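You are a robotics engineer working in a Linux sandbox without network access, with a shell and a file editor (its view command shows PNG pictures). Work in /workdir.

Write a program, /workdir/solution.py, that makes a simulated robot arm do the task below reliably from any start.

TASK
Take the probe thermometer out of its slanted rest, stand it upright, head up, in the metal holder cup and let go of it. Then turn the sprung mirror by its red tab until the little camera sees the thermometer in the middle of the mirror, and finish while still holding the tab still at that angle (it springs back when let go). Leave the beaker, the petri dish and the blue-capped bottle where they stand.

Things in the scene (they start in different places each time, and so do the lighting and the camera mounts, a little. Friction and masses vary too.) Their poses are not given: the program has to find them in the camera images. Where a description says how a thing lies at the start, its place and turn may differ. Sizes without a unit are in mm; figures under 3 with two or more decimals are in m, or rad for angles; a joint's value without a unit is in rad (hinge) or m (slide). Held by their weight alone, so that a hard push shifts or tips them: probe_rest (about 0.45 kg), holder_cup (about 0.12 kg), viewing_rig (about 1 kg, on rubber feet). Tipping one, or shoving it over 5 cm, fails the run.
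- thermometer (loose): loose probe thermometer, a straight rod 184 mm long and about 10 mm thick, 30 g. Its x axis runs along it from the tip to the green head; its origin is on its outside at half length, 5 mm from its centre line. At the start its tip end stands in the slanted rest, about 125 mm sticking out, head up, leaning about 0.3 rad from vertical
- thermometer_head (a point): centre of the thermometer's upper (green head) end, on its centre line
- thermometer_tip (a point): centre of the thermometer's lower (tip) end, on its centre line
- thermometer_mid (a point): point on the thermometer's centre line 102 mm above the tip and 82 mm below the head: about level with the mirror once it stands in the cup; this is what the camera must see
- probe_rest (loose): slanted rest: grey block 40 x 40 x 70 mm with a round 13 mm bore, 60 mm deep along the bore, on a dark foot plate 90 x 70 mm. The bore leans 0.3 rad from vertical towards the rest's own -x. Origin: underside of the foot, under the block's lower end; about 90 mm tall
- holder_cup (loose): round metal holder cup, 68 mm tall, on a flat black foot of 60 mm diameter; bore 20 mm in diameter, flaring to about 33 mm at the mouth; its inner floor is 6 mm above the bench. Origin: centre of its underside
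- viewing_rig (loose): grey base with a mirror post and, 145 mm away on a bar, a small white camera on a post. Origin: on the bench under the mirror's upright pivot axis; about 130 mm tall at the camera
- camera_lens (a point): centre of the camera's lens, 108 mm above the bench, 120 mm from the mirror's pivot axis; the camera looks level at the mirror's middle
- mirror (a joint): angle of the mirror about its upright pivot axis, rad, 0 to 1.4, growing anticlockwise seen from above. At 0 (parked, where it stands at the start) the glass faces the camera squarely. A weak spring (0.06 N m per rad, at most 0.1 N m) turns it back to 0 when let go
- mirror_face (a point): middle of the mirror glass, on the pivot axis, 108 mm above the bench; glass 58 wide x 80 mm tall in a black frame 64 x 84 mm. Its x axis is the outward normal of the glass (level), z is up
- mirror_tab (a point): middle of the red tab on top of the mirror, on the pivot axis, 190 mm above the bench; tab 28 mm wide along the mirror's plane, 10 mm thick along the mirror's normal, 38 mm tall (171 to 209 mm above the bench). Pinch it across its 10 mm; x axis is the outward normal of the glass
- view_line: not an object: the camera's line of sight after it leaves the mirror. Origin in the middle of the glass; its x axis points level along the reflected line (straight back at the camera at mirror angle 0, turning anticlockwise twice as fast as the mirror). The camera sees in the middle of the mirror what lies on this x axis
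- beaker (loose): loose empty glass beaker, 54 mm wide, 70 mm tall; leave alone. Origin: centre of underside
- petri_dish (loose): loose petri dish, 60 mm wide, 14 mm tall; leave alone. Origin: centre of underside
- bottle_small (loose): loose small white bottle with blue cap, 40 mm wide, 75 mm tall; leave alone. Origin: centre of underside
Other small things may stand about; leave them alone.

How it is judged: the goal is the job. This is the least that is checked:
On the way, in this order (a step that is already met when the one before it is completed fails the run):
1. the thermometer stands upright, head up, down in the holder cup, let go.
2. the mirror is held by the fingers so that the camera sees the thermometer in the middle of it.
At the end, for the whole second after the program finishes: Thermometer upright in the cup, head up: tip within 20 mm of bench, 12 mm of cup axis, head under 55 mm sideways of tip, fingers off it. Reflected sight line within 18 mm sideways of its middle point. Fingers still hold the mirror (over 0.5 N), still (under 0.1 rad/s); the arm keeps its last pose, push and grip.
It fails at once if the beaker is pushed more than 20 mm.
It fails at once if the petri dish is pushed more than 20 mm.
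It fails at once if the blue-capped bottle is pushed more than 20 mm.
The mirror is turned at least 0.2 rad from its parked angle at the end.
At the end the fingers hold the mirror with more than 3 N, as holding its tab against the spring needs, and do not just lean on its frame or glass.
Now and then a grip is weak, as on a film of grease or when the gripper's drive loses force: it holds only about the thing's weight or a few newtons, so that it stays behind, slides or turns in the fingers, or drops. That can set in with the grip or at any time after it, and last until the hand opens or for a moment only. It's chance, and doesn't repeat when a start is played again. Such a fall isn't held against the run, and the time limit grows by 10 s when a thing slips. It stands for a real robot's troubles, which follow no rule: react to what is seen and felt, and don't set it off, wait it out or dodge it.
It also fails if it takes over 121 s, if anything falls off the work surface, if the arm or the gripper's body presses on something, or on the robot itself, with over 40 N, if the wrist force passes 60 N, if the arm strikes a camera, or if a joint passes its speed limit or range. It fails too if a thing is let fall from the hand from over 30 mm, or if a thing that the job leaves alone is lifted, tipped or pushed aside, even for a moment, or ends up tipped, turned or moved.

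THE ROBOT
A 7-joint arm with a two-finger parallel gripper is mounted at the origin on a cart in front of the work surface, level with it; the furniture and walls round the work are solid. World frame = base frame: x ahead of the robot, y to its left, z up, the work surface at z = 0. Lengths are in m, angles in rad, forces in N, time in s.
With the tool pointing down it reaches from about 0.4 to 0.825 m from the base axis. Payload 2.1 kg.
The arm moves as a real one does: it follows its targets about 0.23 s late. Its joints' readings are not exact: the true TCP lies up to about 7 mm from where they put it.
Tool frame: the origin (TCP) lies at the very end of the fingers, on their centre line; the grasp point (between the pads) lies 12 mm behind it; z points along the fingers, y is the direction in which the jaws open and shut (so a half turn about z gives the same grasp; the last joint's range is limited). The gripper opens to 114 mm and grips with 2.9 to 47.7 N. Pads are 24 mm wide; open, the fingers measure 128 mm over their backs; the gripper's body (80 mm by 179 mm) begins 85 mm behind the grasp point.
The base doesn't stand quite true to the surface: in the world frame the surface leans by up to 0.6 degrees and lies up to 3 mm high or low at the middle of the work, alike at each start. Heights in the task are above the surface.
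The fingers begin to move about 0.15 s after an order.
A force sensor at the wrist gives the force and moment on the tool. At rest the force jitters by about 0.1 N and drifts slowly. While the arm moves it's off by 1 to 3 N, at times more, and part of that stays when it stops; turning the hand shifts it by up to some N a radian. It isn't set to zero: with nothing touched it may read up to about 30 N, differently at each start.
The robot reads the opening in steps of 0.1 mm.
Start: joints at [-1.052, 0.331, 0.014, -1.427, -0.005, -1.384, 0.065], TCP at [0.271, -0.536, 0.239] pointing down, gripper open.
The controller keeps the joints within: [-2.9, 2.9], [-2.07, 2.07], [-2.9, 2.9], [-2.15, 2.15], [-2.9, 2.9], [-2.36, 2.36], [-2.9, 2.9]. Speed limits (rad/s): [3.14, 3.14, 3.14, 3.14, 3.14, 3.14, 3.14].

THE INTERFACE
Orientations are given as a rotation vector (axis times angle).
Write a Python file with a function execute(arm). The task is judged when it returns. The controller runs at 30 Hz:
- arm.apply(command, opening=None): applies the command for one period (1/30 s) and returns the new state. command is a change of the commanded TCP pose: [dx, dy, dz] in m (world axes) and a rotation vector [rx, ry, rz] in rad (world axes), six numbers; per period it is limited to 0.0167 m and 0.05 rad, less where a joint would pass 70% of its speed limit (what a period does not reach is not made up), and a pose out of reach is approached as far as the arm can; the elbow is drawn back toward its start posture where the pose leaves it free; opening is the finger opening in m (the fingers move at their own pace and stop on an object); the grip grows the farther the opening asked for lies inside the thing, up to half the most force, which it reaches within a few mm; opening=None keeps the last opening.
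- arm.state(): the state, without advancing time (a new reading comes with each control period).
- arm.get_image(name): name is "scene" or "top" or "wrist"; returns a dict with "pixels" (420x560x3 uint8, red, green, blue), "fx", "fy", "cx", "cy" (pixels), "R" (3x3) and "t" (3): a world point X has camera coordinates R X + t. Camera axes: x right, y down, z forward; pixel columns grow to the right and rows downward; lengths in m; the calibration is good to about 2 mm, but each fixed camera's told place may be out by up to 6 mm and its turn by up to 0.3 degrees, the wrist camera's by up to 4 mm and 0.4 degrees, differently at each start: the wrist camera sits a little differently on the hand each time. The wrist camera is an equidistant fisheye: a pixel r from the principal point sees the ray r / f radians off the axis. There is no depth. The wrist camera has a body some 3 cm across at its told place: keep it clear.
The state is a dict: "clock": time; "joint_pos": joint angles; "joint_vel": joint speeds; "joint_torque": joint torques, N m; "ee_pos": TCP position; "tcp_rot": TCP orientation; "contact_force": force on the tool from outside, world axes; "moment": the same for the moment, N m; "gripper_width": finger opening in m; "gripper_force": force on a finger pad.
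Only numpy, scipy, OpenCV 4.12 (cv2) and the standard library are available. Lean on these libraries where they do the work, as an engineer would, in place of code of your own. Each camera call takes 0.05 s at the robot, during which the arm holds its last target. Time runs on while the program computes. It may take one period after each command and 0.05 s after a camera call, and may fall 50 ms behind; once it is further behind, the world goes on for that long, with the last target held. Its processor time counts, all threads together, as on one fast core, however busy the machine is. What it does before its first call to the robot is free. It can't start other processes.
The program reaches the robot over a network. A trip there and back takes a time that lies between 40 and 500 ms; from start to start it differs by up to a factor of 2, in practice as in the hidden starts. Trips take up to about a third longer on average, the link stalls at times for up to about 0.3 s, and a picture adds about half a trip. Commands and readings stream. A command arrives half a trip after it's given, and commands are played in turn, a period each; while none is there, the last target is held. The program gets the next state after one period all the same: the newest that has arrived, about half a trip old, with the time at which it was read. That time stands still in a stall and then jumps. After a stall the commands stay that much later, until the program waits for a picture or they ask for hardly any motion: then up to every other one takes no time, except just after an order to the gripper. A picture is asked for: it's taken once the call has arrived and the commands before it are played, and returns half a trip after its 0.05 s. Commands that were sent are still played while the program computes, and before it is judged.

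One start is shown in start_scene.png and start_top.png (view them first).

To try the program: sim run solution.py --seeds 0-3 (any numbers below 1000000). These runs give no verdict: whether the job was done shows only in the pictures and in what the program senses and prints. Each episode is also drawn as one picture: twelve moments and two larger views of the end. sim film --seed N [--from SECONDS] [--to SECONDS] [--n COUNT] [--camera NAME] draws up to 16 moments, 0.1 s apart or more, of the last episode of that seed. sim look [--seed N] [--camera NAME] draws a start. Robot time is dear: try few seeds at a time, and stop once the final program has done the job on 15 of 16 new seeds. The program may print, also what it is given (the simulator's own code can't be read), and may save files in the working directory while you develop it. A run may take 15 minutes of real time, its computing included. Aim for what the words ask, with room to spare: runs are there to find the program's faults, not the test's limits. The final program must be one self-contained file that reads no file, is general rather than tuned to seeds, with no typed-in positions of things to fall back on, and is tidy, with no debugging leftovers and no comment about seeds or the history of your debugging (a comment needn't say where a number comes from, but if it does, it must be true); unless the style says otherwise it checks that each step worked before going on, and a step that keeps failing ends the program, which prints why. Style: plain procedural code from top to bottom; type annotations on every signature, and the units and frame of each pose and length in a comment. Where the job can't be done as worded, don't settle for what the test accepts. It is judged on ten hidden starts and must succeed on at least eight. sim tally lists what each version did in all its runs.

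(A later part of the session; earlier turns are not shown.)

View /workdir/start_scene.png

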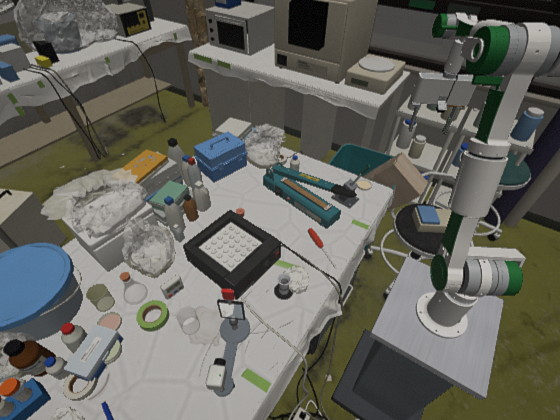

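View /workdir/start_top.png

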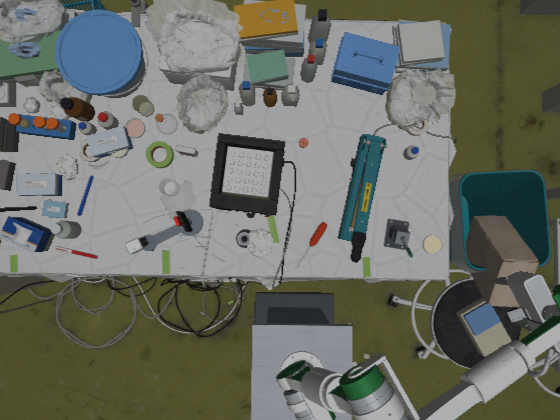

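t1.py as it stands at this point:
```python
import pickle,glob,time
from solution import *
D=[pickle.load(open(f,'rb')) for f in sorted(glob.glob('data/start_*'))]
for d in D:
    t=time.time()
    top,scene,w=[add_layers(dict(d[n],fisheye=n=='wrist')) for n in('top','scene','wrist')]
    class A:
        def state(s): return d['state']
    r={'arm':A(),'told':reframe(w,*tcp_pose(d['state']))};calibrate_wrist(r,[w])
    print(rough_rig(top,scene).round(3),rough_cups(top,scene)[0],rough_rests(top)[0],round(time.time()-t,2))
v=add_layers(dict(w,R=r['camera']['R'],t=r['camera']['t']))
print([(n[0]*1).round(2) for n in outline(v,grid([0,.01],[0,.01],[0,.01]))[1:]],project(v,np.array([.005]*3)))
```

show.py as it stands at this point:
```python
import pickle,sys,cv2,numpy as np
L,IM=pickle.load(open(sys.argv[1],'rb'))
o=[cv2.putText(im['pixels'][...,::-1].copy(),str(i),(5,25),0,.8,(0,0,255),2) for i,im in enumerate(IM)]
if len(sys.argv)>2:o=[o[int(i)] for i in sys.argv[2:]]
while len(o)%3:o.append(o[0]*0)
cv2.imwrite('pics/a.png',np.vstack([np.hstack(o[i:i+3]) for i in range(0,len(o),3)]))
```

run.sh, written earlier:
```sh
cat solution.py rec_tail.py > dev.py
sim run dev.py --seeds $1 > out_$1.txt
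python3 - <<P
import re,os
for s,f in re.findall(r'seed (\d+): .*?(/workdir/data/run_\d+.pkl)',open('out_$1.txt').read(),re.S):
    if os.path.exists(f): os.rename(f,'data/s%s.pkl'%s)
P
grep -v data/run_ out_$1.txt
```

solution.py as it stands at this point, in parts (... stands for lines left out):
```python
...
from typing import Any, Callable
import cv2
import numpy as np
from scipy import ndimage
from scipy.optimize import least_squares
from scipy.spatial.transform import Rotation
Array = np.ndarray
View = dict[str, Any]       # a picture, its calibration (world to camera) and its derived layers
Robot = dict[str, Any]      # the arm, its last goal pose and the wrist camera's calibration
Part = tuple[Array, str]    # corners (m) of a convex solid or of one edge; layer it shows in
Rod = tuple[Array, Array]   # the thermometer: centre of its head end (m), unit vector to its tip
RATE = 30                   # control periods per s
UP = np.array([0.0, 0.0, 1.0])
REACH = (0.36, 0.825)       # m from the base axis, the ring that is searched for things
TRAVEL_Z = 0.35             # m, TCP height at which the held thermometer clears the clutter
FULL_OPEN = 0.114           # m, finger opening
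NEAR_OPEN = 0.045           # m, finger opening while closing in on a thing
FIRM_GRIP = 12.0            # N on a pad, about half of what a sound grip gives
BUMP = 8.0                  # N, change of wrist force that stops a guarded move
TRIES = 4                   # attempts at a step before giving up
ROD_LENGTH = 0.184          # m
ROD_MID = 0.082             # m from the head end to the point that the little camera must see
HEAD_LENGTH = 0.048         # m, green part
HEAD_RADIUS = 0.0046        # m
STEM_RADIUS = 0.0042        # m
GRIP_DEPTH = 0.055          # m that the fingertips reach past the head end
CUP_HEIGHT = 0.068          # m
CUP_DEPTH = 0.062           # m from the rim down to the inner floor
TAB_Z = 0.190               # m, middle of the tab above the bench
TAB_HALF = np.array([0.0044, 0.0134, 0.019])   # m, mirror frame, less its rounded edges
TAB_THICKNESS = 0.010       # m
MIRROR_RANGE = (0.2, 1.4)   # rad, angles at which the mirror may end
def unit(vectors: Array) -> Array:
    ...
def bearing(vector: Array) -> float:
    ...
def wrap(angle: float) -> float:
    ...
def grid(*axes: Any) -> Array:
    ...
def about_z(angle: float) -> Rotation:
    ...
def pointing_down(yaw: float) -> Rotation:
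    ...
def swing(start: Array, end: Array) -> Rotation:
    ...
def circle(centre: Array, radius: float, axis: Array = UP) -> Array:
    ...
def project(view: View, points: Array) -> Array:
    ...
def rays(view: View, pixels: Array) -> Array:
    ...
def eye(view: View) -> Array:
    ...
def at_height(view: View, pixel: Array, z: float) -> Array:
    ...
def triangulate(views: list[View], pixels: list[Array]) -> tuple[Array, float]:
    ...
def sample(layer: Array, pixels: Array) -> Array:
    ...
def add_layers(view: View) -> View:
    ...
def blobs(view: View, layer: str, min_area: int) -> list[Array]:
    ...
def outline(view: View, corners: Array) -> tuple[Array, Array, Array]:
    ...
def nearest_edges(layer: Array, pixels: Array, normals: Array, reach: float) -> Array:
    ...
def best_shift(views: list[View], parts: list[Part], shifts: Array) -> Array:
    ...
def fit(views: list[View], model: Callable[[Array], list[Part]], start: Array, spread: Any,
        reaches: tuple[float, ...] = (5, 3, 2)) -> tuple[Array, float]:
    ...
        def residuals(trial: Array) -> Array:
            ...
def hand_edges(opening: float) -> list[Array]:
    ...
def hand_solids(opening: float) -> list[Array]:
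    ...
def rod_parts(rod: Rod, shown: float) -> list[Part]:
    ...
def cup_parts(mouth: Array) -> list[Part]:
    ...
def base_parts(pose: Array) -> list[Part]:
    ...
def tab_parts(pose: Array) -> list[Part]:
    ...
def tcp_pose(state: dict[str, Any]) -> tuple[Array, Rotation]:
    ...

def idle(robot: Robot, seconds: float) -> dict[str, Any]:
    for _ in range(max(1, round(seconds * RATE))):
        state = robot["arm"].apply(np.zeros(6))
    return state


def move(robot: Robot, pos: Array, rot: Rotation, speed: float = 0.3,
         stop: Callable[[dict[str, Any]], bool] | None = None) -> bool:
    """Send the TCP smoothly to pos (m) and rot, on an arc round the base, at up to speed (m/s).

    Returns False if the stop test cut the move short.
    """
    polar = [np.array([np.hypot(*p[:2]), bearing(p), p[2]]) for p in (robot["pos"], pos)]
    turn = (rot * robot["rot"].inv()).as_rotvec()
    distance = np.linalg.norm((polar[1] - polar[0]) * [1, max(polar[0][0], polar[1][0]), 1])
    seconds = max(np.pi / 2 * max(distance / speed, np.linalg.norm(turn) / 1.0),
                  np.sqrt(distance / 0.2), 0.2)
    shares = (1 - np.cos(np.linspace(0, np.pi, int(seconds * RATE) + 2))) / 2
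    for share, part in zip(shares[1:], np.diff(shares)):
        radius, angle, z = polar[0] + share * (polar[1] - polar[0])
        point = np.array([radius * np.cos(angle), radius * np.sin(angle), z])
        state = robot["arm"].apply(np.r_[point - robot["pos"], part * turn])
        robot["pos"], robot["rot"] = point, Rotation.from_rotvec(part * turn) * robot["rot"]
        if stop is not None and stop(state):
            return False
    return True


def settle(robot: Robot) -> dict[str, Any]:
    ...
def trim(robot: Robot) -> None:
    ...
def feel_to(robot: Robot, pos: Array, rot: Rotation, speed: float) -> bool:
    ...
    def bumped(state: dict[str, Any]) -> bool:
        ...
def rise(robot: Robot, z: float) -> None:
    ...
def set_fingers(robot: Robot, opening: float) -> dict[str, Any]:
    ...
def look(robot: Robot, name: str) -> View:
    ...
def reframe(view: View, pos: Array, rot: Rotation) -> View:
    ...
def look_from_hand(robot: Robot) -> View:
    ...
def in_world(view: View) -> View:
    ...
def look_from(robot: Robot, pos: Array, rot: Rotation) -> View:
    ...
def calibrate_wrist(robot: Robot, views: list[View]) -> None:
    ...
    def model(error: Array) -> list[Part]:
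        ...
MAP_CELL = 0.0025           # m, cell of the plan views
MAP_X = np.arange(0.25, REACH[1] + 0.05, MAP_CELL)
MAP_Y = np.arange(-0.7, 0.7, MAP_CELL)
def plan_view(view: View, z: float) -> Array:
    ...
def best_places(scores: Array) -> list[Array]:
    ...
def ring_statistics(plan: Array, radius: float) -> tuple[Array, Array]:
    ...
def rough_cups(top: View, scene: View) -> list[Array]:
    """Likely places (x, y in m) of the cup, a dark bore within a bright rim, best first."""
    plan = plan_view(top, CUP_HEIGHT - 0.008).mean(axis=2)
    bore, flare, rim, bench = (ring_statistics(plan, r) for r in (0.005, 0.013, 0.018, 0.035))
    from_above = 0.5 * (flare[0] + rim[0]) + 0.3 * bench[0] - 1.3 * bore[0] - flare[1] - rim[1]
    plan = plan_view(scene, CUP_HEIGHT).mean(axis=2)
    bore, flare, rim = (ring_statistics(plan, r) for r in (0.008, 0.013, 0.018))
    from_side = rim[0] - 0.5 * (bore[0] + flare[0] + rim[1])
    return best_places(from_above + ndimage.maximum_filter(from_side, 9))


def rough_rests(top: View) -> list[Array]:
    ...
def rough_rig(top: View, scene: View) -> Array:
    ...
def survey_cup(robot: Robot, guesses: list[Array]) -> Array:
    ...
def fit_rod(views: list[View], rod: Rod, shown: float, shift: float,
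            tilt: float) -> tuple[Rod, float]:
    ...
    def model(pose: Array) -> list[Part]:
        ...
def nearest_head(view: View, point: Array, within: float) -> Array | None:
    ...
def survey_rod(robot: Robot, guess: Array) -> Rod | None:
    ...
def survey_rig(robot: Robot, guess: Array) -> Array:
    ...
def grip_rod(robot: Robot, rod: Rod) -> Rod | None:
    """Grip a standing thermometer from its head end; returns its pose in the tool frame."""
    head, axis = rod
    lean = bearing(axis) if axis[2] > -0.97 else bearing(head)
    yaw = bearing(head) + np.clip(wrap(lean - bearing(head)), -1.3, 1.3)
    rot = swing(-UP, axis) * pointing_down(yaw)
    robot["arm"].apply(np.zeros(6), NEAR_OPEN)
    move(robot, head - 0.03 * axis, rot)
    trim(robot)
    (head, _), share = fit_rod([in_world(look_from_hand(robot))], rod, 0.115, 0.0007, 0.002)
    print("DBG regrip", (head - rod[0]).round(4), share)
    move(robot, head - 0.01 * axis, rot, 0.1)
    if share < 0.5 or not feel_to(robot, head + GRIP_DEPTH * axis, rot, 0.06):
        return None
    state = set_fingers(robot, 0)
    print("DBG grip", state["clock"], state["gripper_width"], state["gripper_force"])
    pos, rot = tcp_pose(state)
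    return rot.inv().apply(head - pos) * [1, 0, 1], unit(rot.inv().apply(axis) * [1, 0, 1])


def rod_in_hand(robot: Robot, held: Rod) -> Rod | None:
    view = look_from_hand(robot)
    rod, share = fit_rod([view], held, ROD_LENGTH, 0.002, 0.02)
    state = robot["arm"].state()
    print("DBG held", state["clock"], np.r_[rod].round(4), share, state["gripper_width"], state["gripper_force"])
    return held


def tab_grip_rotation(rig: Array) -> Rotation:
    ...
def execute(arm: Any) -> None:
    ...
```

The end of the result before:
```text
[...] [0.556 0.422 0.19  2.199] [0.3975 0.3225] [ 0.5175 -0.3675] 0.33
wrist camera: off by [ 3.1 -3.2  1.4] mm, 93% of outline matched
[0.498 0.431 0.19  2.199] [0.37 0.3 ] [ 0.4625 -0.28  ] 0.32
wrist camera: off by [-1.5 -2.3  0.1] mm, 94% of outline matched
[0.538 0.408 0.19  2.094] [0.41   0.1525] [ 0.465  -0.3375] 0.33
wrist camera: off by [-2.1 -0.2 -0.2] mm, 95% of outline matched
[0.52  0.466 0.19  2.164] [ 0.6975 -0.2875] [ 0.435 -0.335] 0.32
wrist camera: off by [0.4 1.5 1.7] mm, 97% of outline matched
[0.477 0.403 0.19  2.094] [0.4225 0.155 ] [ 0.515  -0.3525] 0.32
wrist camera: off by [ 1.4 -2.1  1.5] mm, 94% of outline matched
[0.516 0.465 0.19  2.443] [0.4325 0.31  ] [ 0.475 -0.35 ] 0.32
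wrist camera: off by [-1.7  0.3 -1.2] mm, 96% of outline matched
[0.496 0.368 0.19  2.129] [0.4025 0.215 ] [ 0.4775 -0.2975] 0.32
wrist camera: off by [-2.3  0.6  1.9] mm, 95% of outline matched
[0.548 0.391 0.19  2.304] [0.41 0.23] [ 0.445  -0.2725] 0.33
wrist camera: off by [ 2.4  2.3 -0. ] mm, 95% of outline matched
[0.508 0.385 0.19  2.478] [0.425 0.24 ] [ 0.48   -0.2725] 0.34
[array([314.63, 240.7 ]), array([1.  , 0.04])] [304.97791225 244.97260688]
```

```bash
cd /workdir; python3 - <<'E'
s=open('solution.py').read()
s=s.replace('''    plan = plan_view(top, CUP_HEIGHT - 0.008).mean(axis=2)
    bore,''','''    plan = plan_view(top, CUP_HEIGHT - 0.008)
    tint = cv2.blur(np.ptp(plan, axis=2), (11, 11))
    plan = plan.mean(axis=2)
    bore,''').replace("best_places(from_above + ndimage.maximum_filter(from_side, 9))","best_places(from_above + ndimage.maximum_filter(from_side, 9) - tint)").replace("a dark bore within a bright rim","a dark bore in a bright grey rim")
open('solution.py','w').write(s)
E
python3 t1.py | grep -v wrist | awk '{print}' | cut -c27-45 | paste -sd' '; bash run.sh 25
```

```text
[0.4175 0.19  ] [ 0 [0.465  0.2375] [ 0 [0.3825 0.2875] [ 0 [0.405  0.2475] [ 0 [0.4075 0.2275] [ 0 [0.39   0.3225] [ 0 [0.3525 0.2325] [ 0 [0.4575 0.26  ] [ 0 [0.3975 0.2425] [ 0 [0.3875 0.245 ] [ 0 [0.45  0.275] [ 0.6 [0.3625 0.2325] [ 0 [0.4125 0.14  ] [ 0 [0.375 0.23 ] [ 0.6 [0.39   0.2325] [ 0 [0.3975 0.24  ] [ 0 [0.4275 0.245 ] [ 0 [0.38  0.265] [ 0.5 [0.3575 0.31  ] [ 0 [0.435  0.2375] [ 0 [0.3625 0.1975] [ 0 [0.4075 0.3125] [ 0 [0.4275 0.14  ] [ 0 [0.3975 0.3225] [ 0 [0.37 0.3 ] [ 0.462 [0.41   0.1525] [ 0 [0.39   0.1775] [ 0 [0.4225 0.155 ] [ 0 [0.4325 0.31  ] [ 0 [0.4025 0.215 ] [ 0 [0.41 0.23] [ 0.445 [0.425 0.24 ] [ 0.4 array([1.  , 0.04])
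seed 25: ran (69.28 s, 0.44 s of it while the program computed)
  peaks (forces smoothed over 0.04 s; joint_speed as a share of its limit): {'wrist_N': 7.5, 'joint_speed': 0.33}
  printed:
    wrist camera: off by [-1.5 -2.3  0.1] mm, 94% of outline matched
    [0.5377527  0.40747822 0.19       2.0943951 ]
    cup: mouth at [0.4177 0.1578 0.0719], 79% of outline matched
    thermometer: head at [ 0.4226 -0.3062  0.1922], axis [ 0.295 -0.185 -0.937], 89% of outline matched
    DBG regrip [0.0001 0.0007 0.0043] 0.8026315789473685
    DBG grip 26.7667 0.009522 23.850060439363006
    DBG held 27.0917 [ 9.800e-03  3.000e-04 -6.790e-02 -7.860e-02 -4.300e-03  9.969e-01] 0.7578947368421053 0.009522 23.849942696106154
    DBG held 28.9583 [ 5.100e-03  2.000e-04 -6.070e-02 -4.210e-02 -4.400e-03  9.991e-01] 0.7857142857142857 0.009522 23.849922749359393
    DBG held 31.3583 [ 4.00e-04  1.00e-04 -5.36e-02  3.60e-03 -3.80e-03  1.00e+00] 0.797979797979798 0.009522 23.849903380614705
    DBG held 39.8667 [ 6.00e-04  2.00e-04 -5.42e-02  4.80e-03 -5.20e-03  1.00e+00] 0.898989898989899 0.009522 23.849946994014317
    True
    DBG held 43.5667 [ 2.100e-03  2.000e-04 -5.650e-02 -1.240e-02 -5.800e-03  9.999e-01] 0.8383838383838383 0.009522 23.850005507993046
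    thermometer: head at [0.3821 0.1462 0.1843], axis [ 0.237  0.076 -0.969], 90% of outline matched
    tip [ 0.00796387  0.0023754  -0.06574793]
    rig: tab at [0.5405 0.4117 0.1922 2.0298], base at [5.4030e-01 4.1350e-01 1.9000e-03 2.0381e+00], 83% and 83% of outline matched
    1.0911313944094392 (array([0.54061315, 0.41204729, 0.19237005, 2.03888671]), np.float64(0.7666666666666667))
    [ 1.00896496 -8.93197351  0.72655196]
    0.009936 23.844214975833893 [ 0.78761089 -8.89294146  0.77665644]
    67.825 0.009936 23.857136964797974 [-1.63647197 -5.10321625  6.20896653]
seed 25 drawn, picture: /workdir/pics/film_34_25.png
1 run
```

View /workdir/pics/film_34_25.png

```bash
cd /workdir; python3 show.py data/s25.pkl 3 4 8 9 10 11 12 14 15 16 21 22 ; python3 - <<'E'
import pickle,numpy as np
L,IM=pickle.load(open('data/s25.pkl','rb'))
print([(i,m['name'][0],round(m['state']['clock'],1)) for i,m in enumerate(IM)])
for c,s,o in L[::4]:
    if s['clock']>62 or 25<s['clock']<31.5: print(round(s['clock'],2),(s['ee_pos']*1000).round(1),s['contact_force'].round(1),s['moment'].round(2),s['gripper_width'],round(s['gripper_force'],1))
E
```

View /workdir/pics/a.png

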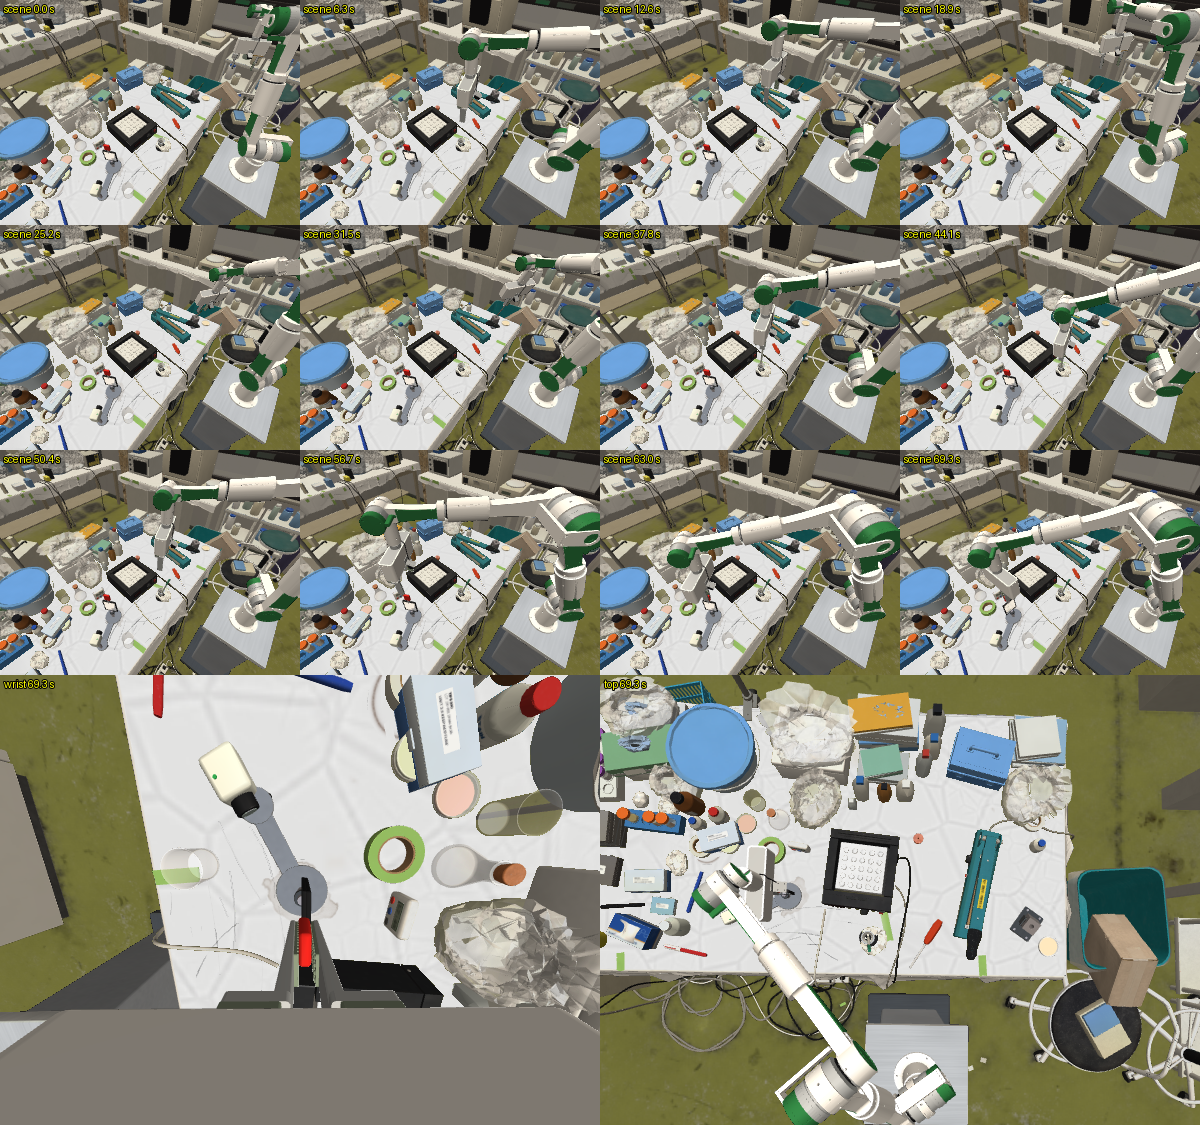

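```text
[(0, 't', 0.2), (1, 's', 0.6), (2, 'w', 0.9), (3, 'w', 8.6), (4, 'w', 10.5), (5, 'w', 15.7), (6, 'w', 17.7), (7, 'w', 19.9), (8, 'w', 23.1), (9, 'w', 27.1), (10, 'w', 29.0), (11, 'w', 31.4), (12, 'w', 39.9), (13, 's', 40.2), (14, 'w', 43.6), (15, 'w', 47.5), (16, 'w', 49.1), (17, 'w', 51.2), (18, 'w', 55.0), (19, 'w', 57.3), (20, 'w', 59.1), (21, 'w', 62.7), (22, 'w', 67.5), (23, 's', 67.8)]
25.09 [ 435.3 -312.2  158.7] [ 0.9 -8.7  0.9] [0.32 0.2  0.14] 0.044988 0.0
25.21 [ 436.4 -313.6  154.1] [ 1.3 -9.3  0.6] [0.32 0.2  0.16] 0.044988 0.0
25.36 [ 437.7 -314.7  149.4] [ 0.7 -9.5  0.9] [0.32 0.19 0.17] 0.044988 0.0
25.5 [ 438.5 -315.4  146.7] [ 0.9 -9.1  0.5] [0.32 0.18 0.16] 0.044988 0.0
25.62 [ 438.7 -315.8  145.7] [ 0.8 -9.2  0.6] [0.34 0.19 0.16] 0.044988 0.0
25.77 [ 438.6 -316.1  145.2] [ 0.9 -9.4  0.6] [0.33 0.18 0.16] 0.044988 0.0
25.9 [ 438.5 -316.3  145.1] [ 0.9 -8.9  0.5] [0.33 0.19 0.16] 0.044988 0.0
25.98 [ 438.4 -316.5  145. ] [ 0.7 -9.2  0.7] [0.33 0.19 0.16] 0.044988 0.0
26.14 [ 438.6 -316.2  144.9] [ 0.9 -9.   0.6] [0.33 0.2  0.15] 0.044988 0.0
26.28 [ 438.8 -315.9  144.9] [ 0.8 -9.   0.6] [0.32 0.18 0.15] 0.043469999999999995 0.0
26.38 [ 438.8 -315.8  144.9] [ 0.8 -9.2  1. ] [0.33 0.18 0.16] 0.032568 0.0
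26.56 [ 438.9 -315.6  144.9] [ 0.6 -9.   0.8] [0.32 0.19 0.15] 0.00966 24.6
26.69 [ 438.9 -315.6  144.8] [ 0.6 -9.   0.9] [0.33 0.19 0.15] 0.009522 23.8
27.16 [ 438.8 -315.6  144.7] [ 0.7 -9.1  0.9] [0.32 0.17 0.15] 0.009522 23.9
27.27 [ 438.8 -315.6  144.8] [ 0.7 -8.9  0.9] [0.32 0.16 0.15] 0.009522 23.9
27.38 [ 438.8 -315.5  144.7] [ 0.8 -9.   1.2] [0.32 0.16 0.15] 0.009522 23.9
27.54 [ 438.5 -315.4  144.6] [ 0.9 -9.5  0.7] [0.24 0.07 0.14] 0.009522 23.9
27.68 [ 437.  -314.2  146.2] [ 1.1 -8.9  0.1] [0.23 0.03 0.14] 0.009522 23.9
27.82 [ 435.3 -313.4  152. ] [ 0.9 -9.4  0.6] [0.3  0.14 0.15] 0.009522 23.9
27.95 [ 433.9 -312.5  157.7] [ 0.8 -9.6  0.8] [0.34 0.21 0.15] 0.009522 23.8
28.09 [ 432.8 -311.8  163.4] [ 0.4 -8.9  1. ] [0.33 0.2  0.15] 0.009522 23.9
28.21 [ 432.1 -311.4  166.2] [ 0.  -9.1  0.7] [0.33 0.19 0.14] 0.009522 23.8
28.36 [ 431.8 -311.1  167.7] [ 0.2 -8.9  0.6] [0.34 0.2  0.15] 0.009522 23.8
28.44 [ 431.7 -311.1  168. ] [ 0.4 -9.1  0.6] [0.35 0.2  0.15] 0.009522 23.8
29.02 [ 431.6 -311.1  168.4] [ 0.7 -8.9  0.5] [0.34 0.2  0.15] 0.009522 23.8
29.15 [ 431.6 -311.1  168.4] [ 0.5 -8.9  0.4] [0.33 0.2  0.15] 0.009522 23.8
29.26 [ 431.6 -311.1  168.4] [ 0.3 -8.8  0.3] [0.33 0.2  0.15] 0.009522 23.9
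29.42 [ 431.2 -310.8  169.4] [ 0.9 -9.4  0.1] [0.34 0.2  0.15] 0.009522 23.9
29.55 [ 430.1 -310.1  173. ] [ 0.9 -9.6  0.7] [0.34 0.21 0.15] 0.009522 23.9
29.68 [ 428.2 -309.   179.1] [ 0.8 -9.2  0.2] [0.34 0.2  0.15] 0.009522 23.9
29.77 [ 426.6 -308.   184.6] [ 0.9 -9.8  1.1] [0.35 0.22 0.16] 0.009522 23.9
29.95 [ 423.1 -305.8  196. ] [ 0.7 -9.6  0.7] [0.34 0.21 0.15] 0.009522 23.9
30.07 [ 420.6 -304.3  203.7] [ 0.5 -9.3 -0.1] [0.35 0.21 0.14] 0.009522 23.8
30.22 [ 418.4 -303.2  210.3] [ 0.8 -8.8  0.6] [0.34 0.2  0.15] 0.009522 23.8
30.35 [ 416.6 -303.3  213.4] [ 0.7 -8.9  0.6] [0.33 0.2  0.15] 0.009522 23.9
30.48 [ 414.8 -304.5  214.5] [ 1.2 -9.3  0.7] [0.33 0.22 0.16] 0.009522 23.9
30.62 [ 414.6 -304.6  214.9] [ 0.6 -8.9  1. ] [0.35 0.22 0.16] 0.009522 23.9
30.73 [ 416.  -302.8  215.1] [ 1.  -8.9  0.4] [0.34 0.2  0.15] 0.009522 23.8
30.88 [ 417.8 -300.6  215.2] [ 0.6 -9.4  0.4] [0.35 0.2  0.16] 0.009522 23.8
30.97 [ 418.  -300.4  215.2] [ 0.4 -9.2  0.6] [0.35 0.22 0.15] 0.009522 23.9
31.48 [ 417.  -301.5  215.2] [ 0.3 -8.9  0.6] [0.34 0.2  0.15] 0.009522 23.9
62.02 [540.4 411.8 179.2] [ 0.9 -9.2  0.8] [ 0.24  0.01 -0.04] 0.018216 0.0
62.17 [540.3 411.9 179.2] [ 0.7 -8.8  0.7] [ 0.37  0.07 -0.03] 0.009936 23.8
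62.29 [540.3 411.9 179.2] [ 0.8 -8.9  0.8] [ 0.36  0.06 -0.04] 0.009936 23.8
62.78 [540.3 412.  179.2] [ 0.8 -8.7  0.5] [ 0.39  0.06 -0.04] 0.009936 23.8
62.92 [540.3 412.  179.2] [ 0.8 -8.5  0.5] [ 0.4   0.07 -0.04] 0.009936 23.8
63.05 [540.3 412.  179.2] [ 0.6 -8.5  0.6] [ 0.44  0.1  -0.04] 0.009936 23.8
63.19 [540.3 412.  179.2] [ 0.5 -9.   1.4] [ 0.41  0.16 -0.05] 0.009936 23.9
63.33 [540.4 412.  179.2] [ 0.1 -8.9  4.5] [ 0.46  0.17 -0.07] 0.009936 23.9
63.47 [540.4 412.  179.2] [-0.  -9.   6.8] [ 0.5   0.16 -0.09] 0.009936 23.9
63.59 [540.4 412.1 179.2] [ 0.1 -9.3  6.8] [ 0.5   0.16 -0.1 ] 0.009936 23.9
63.73 [540.4 412.1 179.2] [ 0.3 -9.1  6.4] [ 0.5   0.16 -0.12] 0.009936 23.8
63.87 [540.5 412.2 179.3] [ 0.8 -9.1  6.6] [ 0.51  0.16 -0.13] 0.009936 23.8
64.0 [540.5 412.3 179.3] [-0.3 -9.7  7. ] [ 0.51  0.14 -0.16] 0.009936 23.8
64.13 [540.4 412.3 179.3] [-0.3 -9.3  6.6] [ 0.51  0.14 -0.17] 0.009936 23.8
64.21 [540.4 412.4 179.4] [-1.  -9.4  6.4] [ 0.51  0.14 -0.19] 0.009936 23.8
64.21 [540.4 412.4 179.4] [-1.  -9.4  6.4] [ 0.51  0.14 -0.19] 0.009936 23.8
64.52 [540.4 412.4 179.4] [-0.2 -9.2  7. ] [ 0.51  0.14 -0.19] 0.009936 23.9
64.67 [540.4 412.4 179.4] [-0.3 -9.3  7.4] [ 0.51  0.12 -0.2 ] 0.009936 23.9
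64.8 [540.4 412.4 179.4] [-0.  -9.5  7.2] [ 0.52  0.13 -0.2 ] 0.009936 23.9
64.93 [540.4 412.4 179.4] [-0.2 -9.4  7. ] [ 0.53  0.14 -0.2 ] 0.009936 23.9
65.04 [540.4 412.4 179.4] [-0.9 -8.9  7.7] [ 0.53  0.14 -0.2 ] 0.009936 23.9
65.2 [540.3 412.3 179.4] [-0.9 -8.7  7.9] [ 0.53  0.15 -0.2 ] 0.009936 23.9
65.33 [540.2 412.3 179.3] [-0.8 -8.6  8.2] [ 0.53  0.16 -0.2 ] 0.009936 23.9
65.43 [540.2 412.3 179.4] [-0.4 -8.4  7.1] [ 0.54  0.1  -0.2 ] 0.009936 23.9
65.58 [540.1 412.2 179.4] [ 0.6 -7.9  5. ] [ 0.65 -0.08 -0.2 ] 0.009936 23.9
65.72 [540.  412.3 179.4] [ 0.8 -7.3  3.9] [ 0.68 -0.11 -0.2 ] 0.009936 23.9
65.87 [540.1 412.2 179.4] [ 0.6 -7.5  4.2] [ 0.67 -0.01 -0.19] 0.009936 23.9
66.0 [540.1 412.2 179.3] [ 0.1 -7.1  4.3] [ 0.72  0.02 -0.19] 0.009936 23.9
66.07 [540.1 412.2 179.3] [ 0.1 -6.6  4.5] [ 0.74  0.03 -0.19] 0.009936 23.9
66.25 [540.1 412.2 179.3] [-0.1 -6.3  4.7] [ 0.81  0.06 -0.19] 0.009936 23.9
66.39 [540.1 412.2 179.3] [-0.5 -6.   5. ] [ 0.87  0.1  -0.19] 0.009936 23.9
66.53 [540.1 412.2 179.3] [-0.6 -5.6  5.1] [ 0.92  0.14 -0.2 ] 0.009936 23.9
66.67 [540.1 412.2 179.3] [-0.4 -5.5  5.2] [ 0.98  0.17 -0.2 ] 0.009936 23.9
66.79 [540.1 412.1 179.2] [-1.  -5.   5.5] [ 1.04  0.22 -0.19] 0.009936 23.9
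66.92 [540.1 412.2 179.2] [-1.3 -5.2  5.9] [ 1.09  0.31 -0.19] 0.009936 23.9
```

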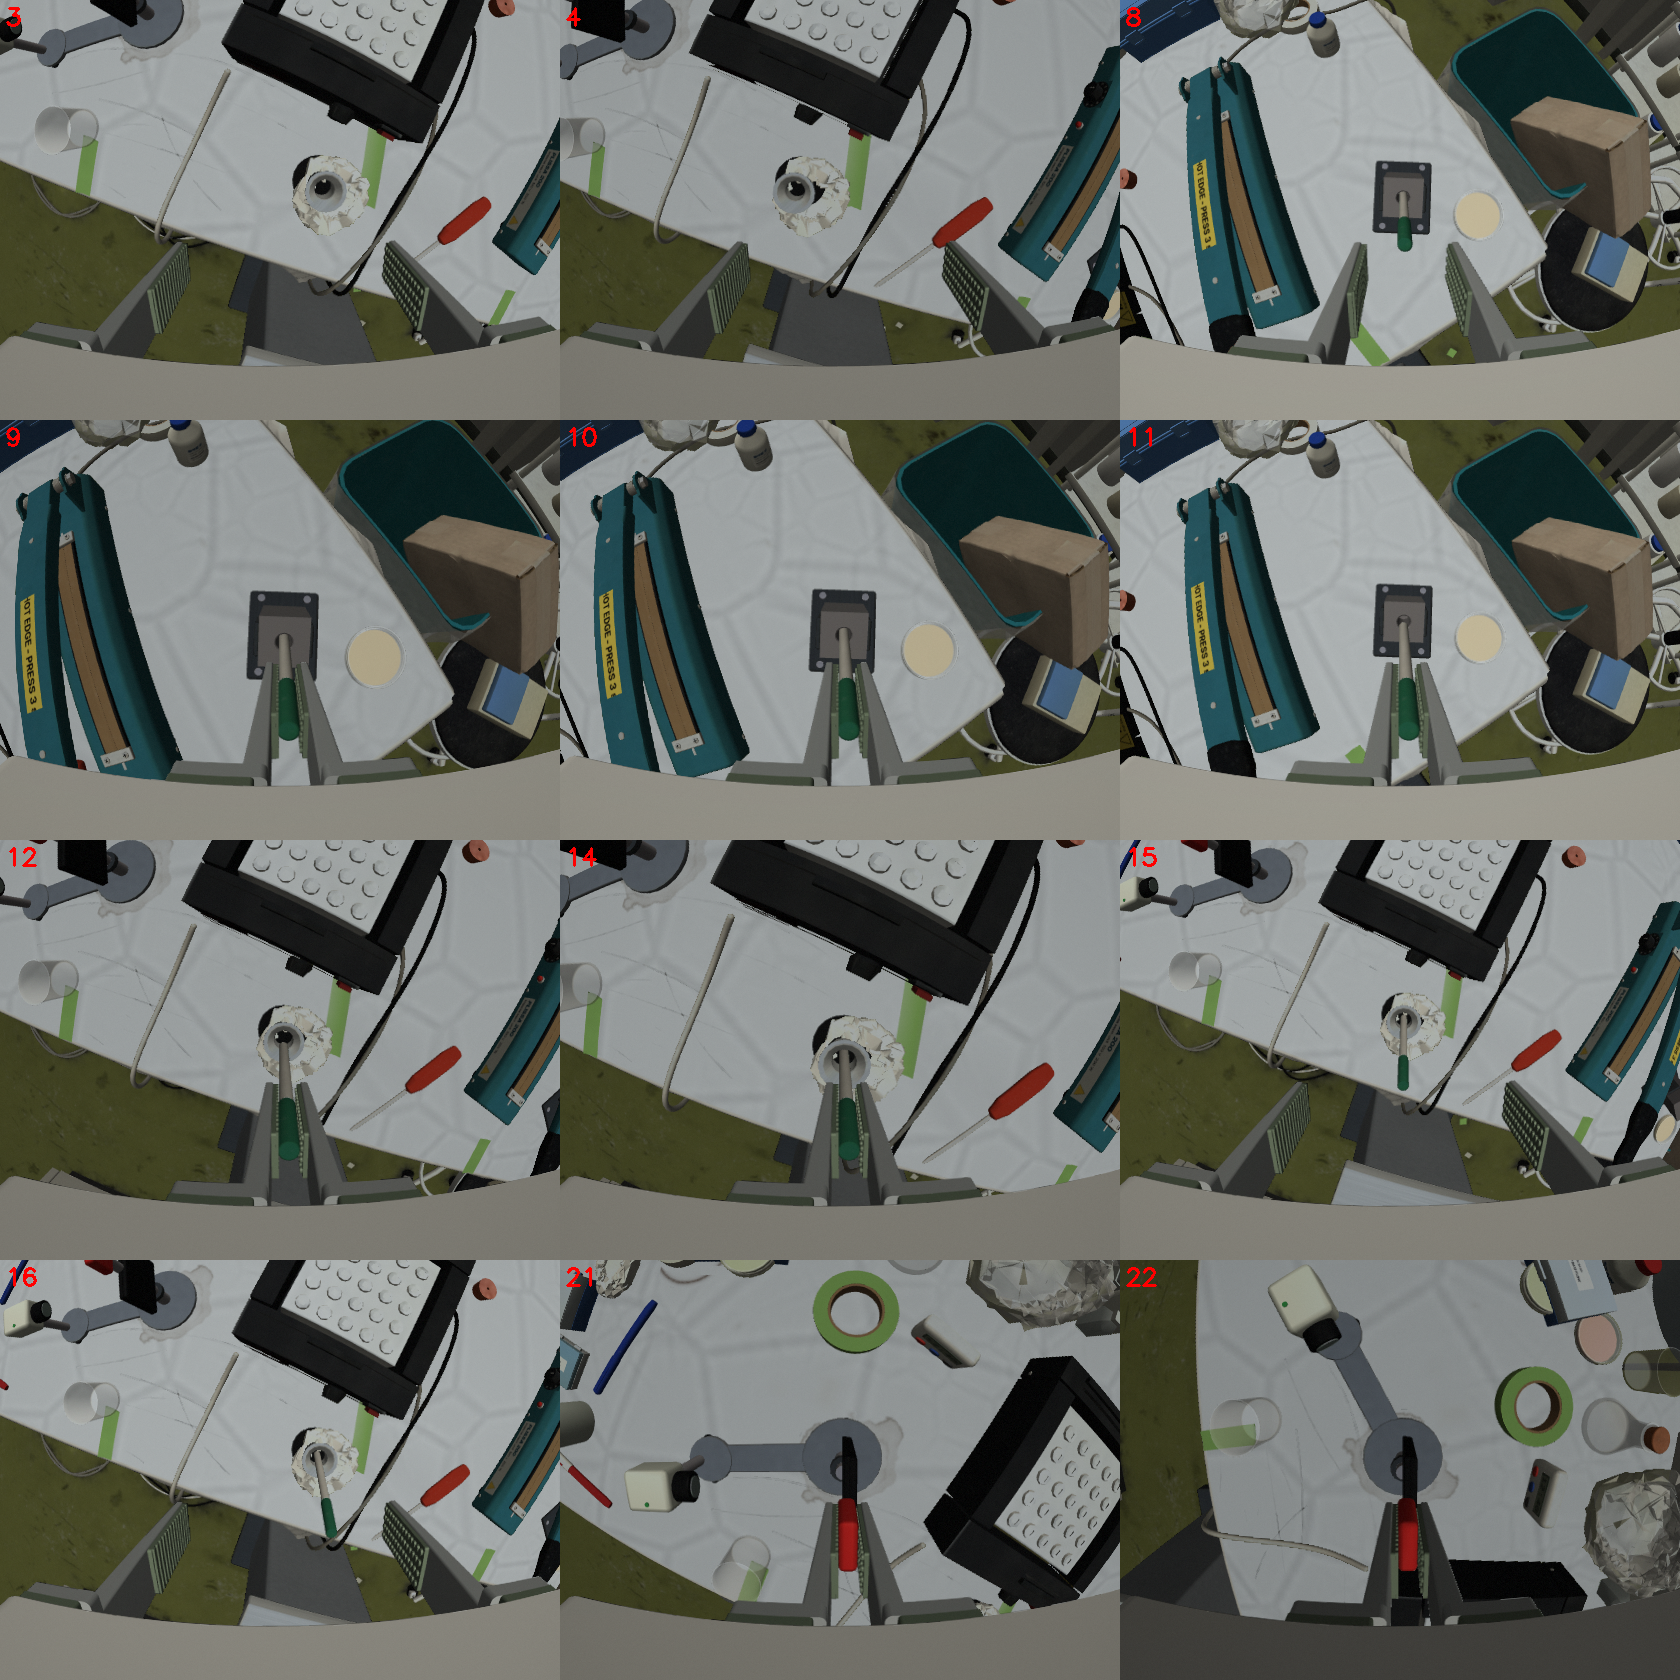

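```bash
cd /workdir; python3 - <<'E'
s=open('solution.py').read()
s=s.replace('''    (head, _), share = fit_rod([in_world(look_from_hand(robot))], rod, 0.115, 0.0007, 0.002)
''','''    sideways = rot.as_matrix()[:, :2]
    shift, share = fit([in_world(look_from_hand(robot))],
                       lambda s: rod_parts((rod[0] + sideways @ s, axis), 0.115)[:1], np.zeros(2), 0.002)
    head = head + sideways @ shift
''')
s=s.replace('''    rod, share = fit_rod([view], held, ROD_LENGTH, 0.002, 0.02)
''','''    rod, share = fit([view], lambda s: rod_parts((held[0] + s[0] * held[1] + [0, s[1], 0], held[1]), 0.1)[:1], np.zeros(2), [0.01, 0.001], (20, 10, 3))
''').replace("speed: float = 0.3,","speed: float = 0.42,")
open('solution.py','w').write(s)
E
bash run.sh 0-7
```

```text
seed 0: ran (71.03 s, 0.53 s of it while the program computed)
  peaks (forces smoothed over 0.04 s; joint_speed as a share of its limit): {'wrist_N': 6.64, 'joint_speed': 0.35}
  printed:
    wrist camera: off by [-1.4  1.8 -0.4] mm, 94% of outline matched
    [0.50144831 0.40865898 0.19       1.98967535]
    cup: mouth at [0.3771 0.2892 0.071 ], 73% of outline matched
    thermometer: head at [ 0.4906 -0.3064  0.192 ], axis [ 0.208 -0.271 -0.94 ], 89% of outline matched
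    DBG regrip [0.0004 0.0001 0.0001] 0.925
    DBG grip 27.9667 0.009522 23.850076108064968
    DBG held 28.3667 [-0.001   0.0005] 0.8378378378378378 0.009522 23.8504385118722
    DBG held 30.6417 [-0.0007  0.0005] 0.8108108108108109 0.009522 23.849981687235413
    DBG held 32.8917 [-0.0007  0.0005] 0.8378378378378378 0.009522 23.85029330282123
    DBG held 41.3583 [-0.0012  0.0005] 0.7837837837837838 0.009522 23.84997689863667
    True
    DBG held 45.4167 [-0.0012  0.0005] 0.7837837837837838 0.009522 23.84986039978685
    thermometer: head at [0.3538 0.2587 0.1851], axis [ 0.155  0.2   -0.967], 90% of outline matched
    tip [ 0.00522283  0.00635248 -0.06395335]
    rig: tab at [0.4935 0.4096 0.1916 2.021 ], base at [0.494  0.4112 0.0021 2.0257], 86% and 87% of outline matched
    0.9651126374615213 (array([0.49296877, 0.40968273, 0.19026795, 2.02424627]), np.float64(0.7166666666666667))
    [  4.57677002  10.46653859 -18.79157387]
    0.009936 23.850377798080444 [  4.61762026  10.7245639  -18.27113236]
    69.5667 0.009936 23.857537508010864 [  3.48392571  13.62888876 -13.53623523]
seed 1: ran (17.54 s, 0.6 s of it while the program computed)
  peaks (forces smoothed over 0.04 s; joint_speed as a share of its limit): {'wrist_N': 1.0, 'joint_speed': 0.17}
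  printed:
    wrist camera: off by [-0.8 -2.7  0.1] mm, 95% of outline matched
    [0.51933451 0.42672846 0.19       2.23402144]
    cup: mouth at [0.4205 0.1861 0.0719], 87% of outline matched
    Traceback (most recent call last):
      File "/workdir/dev.py", line 694, in execute
        try:_execute(A())
            ~~~~~~~~^^^^^
      File "/workdir/dev.py", line 644, in execute
        held = grip_rod(robot, rod)
      File "/workdir/dev.py", line 599, in grip_rod
        head, axis = rod
        ^^^^^^^^^^
    TypeError: cannot unpack non-iterable NoneType object
seed 2: ran (66.45 s, 0.63 s of it while the program computed)
  peaks (forces smoothed over 0.04 s; joint_speed as a share of its limit): {'wrist_N': 7.24, 'joint_speed': 0.37}
  printed:
    wrist camera: off by [-2.4  0.2  1.2] mm, 95% of outline matched
    [0.58449395 0.39758125 0.19       2.05948852]
    cup: mouth at [0.4577 0.2359 0.0727], 80% of outline matched
    thermometer: head at [ 0.4645 -0.3282  0.191 ], axis [ 0.292 -0.218 -0.931], 89% of outline matched
    DBG regrip [0.0006 0.0005 0.0001] 1.0
    DBG grip 25.9583 0.009522 23.85004626281443
    DBG held 26.35 [-0.0002  0.0004] 0.918918918918919 0.009522 23.85017072359915
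    DBG held 28.2583 [-0.0002  0.0004] 0.918918918918919 0.009522 23.849714652023977
    DBG held 30.3333 [-0.0002  0.0004] 0.918918918918919 0.009522 23.850168057106202
    DBG held 38.1917 [-0.0004  0.0004] 0.9459459459459459 0.009522 23.84993862346164
    True
    DBG held 42.0833 [-0.0001  0.0004] 0.918918918918919 0.009522 23.850084274745313
    thermometer: head at [0.4894 0.2201 0.1839], axis [-0.208  0.109 -0.972], 86% of outline matched
    tip [-0.00649022  0.00428254 -0.06765299]
    rig: tab at [0.5747 0.3969 0.1921 2.0934], base at [0.5751 0.3984 0.0025 2.0972], 75% and 86% of outline matched
    1.0338701485729125 (array([0.57418181, 0.3966311 , 0.1891158 , 2.09569129]), np.float64(0.7666666666666667))
    [ -0.5376716   -3.75014675 -15.9559007 ]
    0.009936 23.84995847940445 [ -0.61827582  -3.55370859 -15.69008686]
    64.9667 0.009936 23.85519951581955 [ -1.86505818  -0.89614483 -10.72371613]
seed 3: ran (67.68 s, 0.73 s of it while the program computed)
  peaks (forces smoothed over 0.04 s; joint_speed as a share of its limit): {'wrist_N': 6.0, 'joint_speed': 0.3}
  printed:
    wrist camera: off by [ 1.   0.4 -1. ] mm, 95% of outline matched
    [0.53141893 0.41846307 0.19       2.23402144]
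    cup: mouth at [0.4052 0.2563 0.0737], 85% of outline matched
    thermometer: head at [ 0.4131 -0.3053  0.1914], axis [ 0.366 -0.072 -0.928], 91% of outline matched
    DBG regrip [0.0002 0.0011 0.    ] 1.0
    DBG grip 26.2583 0.009522 23.850264073553262
    DBG held 26.675 [0.0009 0.0004] 0.972972972972973 0.009522 23.850155093095964
    DBG held 28.6083 [0.0008 0.0004] 0.972972972972973 0.009522 23.84961545089027
    DBG held 31.0667 [0.0008 0.0004] 0.972972972972973 0.009522 23.849946774425916
    DBG held 38.725 [0.0007 0.0005] 0.8918918918918919 0.009522 23.850103048462188
    True
    DBG held 42.6083 [0.0007 0.0005] 0.8648648648648649 0.009522 23.849991827155463
    thermometer: head at [0.44   0.2663 0.1844], axis [-0.229 -0.065 -0.971], 83% of outline matched
    tip [-0.00733061 -0.00194731 -0.06805841]
    rig: tab at [0.5281 0.4252 0.192  2.2846], base at [0.5284 0.4266 0.0025 2.2805], 88% and 90% of outline matched
    0.9274355838290158 (array([0.52782913, 0.42509448, 0.19090444, 2.27802702]), np.float64(0.9))
    [4.93240129 0.0601053  0.79898713]
    0.009936 23.848783671855927 [5.04089891 0.31043384 1.02768259]
    66.225 0.009936 23.860839307308197 [2.85474096 2.11810884 5.32607339]
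seed 4: ran (22.17 s, 0.53 s of it while the program computed)
  peaks (forces smoothed over 0.04 s; joint_speed as a share of its limit): {'wrist_N': 1.24, 'joint_speed': 0.18}
  printed:
    wrist camera: off by [ 1.4 -0.1  3.6] mm, 94% of outline matched
    [0.53464522 0.41124928 0.19       2.23402144]
    cup: mouth at [0.3551 0.2299 0.072 ], 88% of outline matched
    thermometer: head at [ 0.5465 -0.2847  0.2331], axis [-0.284  0.285 -0.915], 31% of outline matched
    Traceback (most recent call last):
      File "/workdir/dev.py", line 694, in execute
        try:_execute(A())
            ~~~~~~~~^^^^^
      File "/workdir/dev.py", line 644, in execute
        held = grip_rod(robot, rod)
      File "/workdir/dev.py", line 599, in grip_rod
        head, axis = rod
        ^^^^^^^^^^
    TypeError: cannot unpack non-iterable NoneType object
seed 5: ran (71.3 s, 0.8 s of it while the program computed)
  peaks (forces smoothed over 0.04 s; joint_speed as a share of its limit): {'wrist_N': 6.84, 'joint_speed': 0.38}
  printed:
    wrist camera: off by [3.1 1.1 1.9] mm, 95% of outline matched
    [0.48884029 0.42697655 0.19       2.05948852]
    cup: mouth at [0.3863 0.3237 0.0725], 86% of outline matched
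    thermometer: head at [ 0.5328 -0.2978  0.1913], axis [ 0.237 -0.271 -0.933], 90% of outline matched
    DBG regrip [0.001  0.0003 0.0002] 1.0
    DBG grip 28.7333 0.009522 23.849874573061243
    DBG held 29.1917 [-0.0002  0.0006] 0.8378378378378378 0.009522 23.850109790218994
    DBG held 31.2417 [-0.0003  0.0005] 0.8378378378378378 0.009522 23.850178788561607
    DBG held 33.5083 [-0.0002  0.0005] 0.8378378378378378 0.009522 23.850547011679737
    DBG held 41.85 [-0.0002  0.0006] 0.7567567567567568 0.009522 23.850385765254032
    True
    DBG held 45.8583 [-0.0001  0.0006] 0.7297297297297297 0.009522 23.849708593916148
    thermometer: head at [0.3724 0.2899 0.1862], axis [ 0.087  0.216 -0.973], 89% of outline matched
    tip [ 0.0021675   0.00592956 -0.06525605]
    rig: tab at [0.4837 0.4285 0.1918 2.1404], base at [4.8370e-01 4.2950e-01 1.6000e-03 2.1388e+00], 84% and 88% of outline matched
    0.9311675841791462 (array([0.48367878, 0.4288414 , 0.19065387, 2.13770796]), np.float64(0.7833333333333333))
    [  1.97979797 -13.99379152  -2.41883476]
    0.009936 23.85291963815689 [  2.1782863  -13.52898466  -1.81902034]
    69.85 0.009936 23.864274322986603 [ 2.60469972 -9.55603138  2.82676654]
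seed 6: ran (63.18 s, 0.56 s of it while the program computed)
  peaks (forces smoothed over 0.04 s; joint_speed as a share of its limit): {'wrist_N': 5.18, 'joint_speed': 0.33}
  printed:
    wrist camera: off by [ 0.7  1.2 -2.2] mm, 96% of outline matched
    [0.47692785 0.39184576 0.19       2.40855437]
    cup: mouth at [0.4072 0.2311 0.072 ], 85% of outline matched
    thermometer: head at [ 0.4395 -0.2687  0.1925], axis [ 0.294 -0.179 -0.939], 89% of outline matched
    DBG regrip [0.0003 0.0003 0.    ] 1.0
    DBG grip 25.1917 0.009522 23.850259747705422
    DBG held 25.5083 [-0.0003  0.0005] 0.8378378378378378 0.009522 23.849965452973265
    DBG held 27.2833 [-0.0003  0.0005] 0.8108108108108109 0.009522 23.850166536140023
    DBG held 29.4833 [-0.0003  0.0005] 0.8378378378378378 0.009522 23.849946889677085
    DBG held 36.8583 [-0.0007  0.0005] 0.7567567567567568 0.009522 23.849852345738327
    True
    DBG held 40.5333 [-0.0004  0.0005] 0.7567567567567568 0.009522 23.84931036925991
    thermometer: head at [0.3776 0.2083 0.1849], axis [ 0.191  0.148 -0.97 ], 92% of outline matched
    tip [ 0.00559212  0.00444625 -0.06561059]
    rig: tab at [0.4747 0.3922 0.1911 2.4574], base at [4.7480e-01 3.9380e-01 1.2000e-03 2.4479e+00], 89% and 85% of outline matched
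    0.910806914721979 (array([0.47471781, 0.39247779, 0.19095967, 2.44503255]), np.float64(0.8))
    [-6.48982738 14.4213543   1.409711  ]
    0.009936 23.849380910396576 [-7.13643278 15.09567747  1.92906983]
    61.725 0.009936 23.85384500026703 [-7.82421635 16.99491501  2.89887606]
seed 7: ran (70.74 s, 0.53 s of it while the program computed)
  peaks (forces smoothed over 0.04 s; joint_speed as a share of its limit): {'wrist_N': 31.0, 'joint_speed': 0.35}
  printed:
    wrist camera: off by [ 0.9 -1.7 -0.2] mm, 93% of outline matched
    [0.51544314 0.43304129 0.19       2.12930169]
    cup: mouth at [0.4576 0.2641 0.072 ], 86% of outline matched
    thermometer: head at [ 0.4151 -0.2731  0.192 ], axis [ 0.279 -0.229 -0.933], 90% of outline matched
    DBG regrip [0.0006 0.0001 0.0001] 1.0
    DBG grip 28.3917 0.00966 17.890679294448546
    DBG held 28.9083 [-0.0002  0.    ] 0.9534883720930233 0.010074 2.06649858462697
    DBG held 31.0667 [0.0245 0.0001] 1.0 0.009936 2.0660511462483555
    DBG held 33.4417 [0.03   0.0001] 0.9777777777777777 0.009384 23.850496276281774
    DBG held 41.2083 [0.0303 0.0003] 0.8409090909090909 0.009384 23.85106269735843
    False
    DBG held 44.7083 [0.018  0.0003] 0.43902439024390244 0.009384 23.945157114731046
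    thermometer: head at [0.4913 0.2758 0.1844], axis [-0.225 -0.079 -0.971], 81% of outline matched
    tip [-0.00771565 -0.00287967 -0.06631108]
    rig: tab at [0.5142 0.4359 0.1925 2.1615], base at [0.5144 0.4371 0.0023 2.1601], 85% and 86% of outline matched
    1.1544533511588586 (array([0.51427397, 0.43636732, 0.19211822, 2.16132443]), np.float64(0.6666666666666666))
    [  2.75521869 -10.39546294   0.99832525]
    0.009936 23.85341852903366 [  2.72723513 -10.69964372   1.36763172]
    69.25 0.009936 23.866220712661743 [ 0.01257043 -6.48433798  4.92812907]
seed 0 drawn, picture: /workdir/pics/film_42_0.png
seed 1 drawn, picture: /workdir/pics/film_42_1.png
seed 2 drawn, picture: /workdir/pics/film_42_2.png
seed 3 drawn, picture: /workdir/pics/film_42_3.png
seed 4 drawn, picture: /workdir/pics/film_42_4.png
seed 5 drawn, picture: /workdir/pics/film_42_5.png
seed 6 drawn, picture: /workdir/pics/film_42_6.png
seed 7 drawn, picture: /workdir/pics/film_42_7.png
8 run
```

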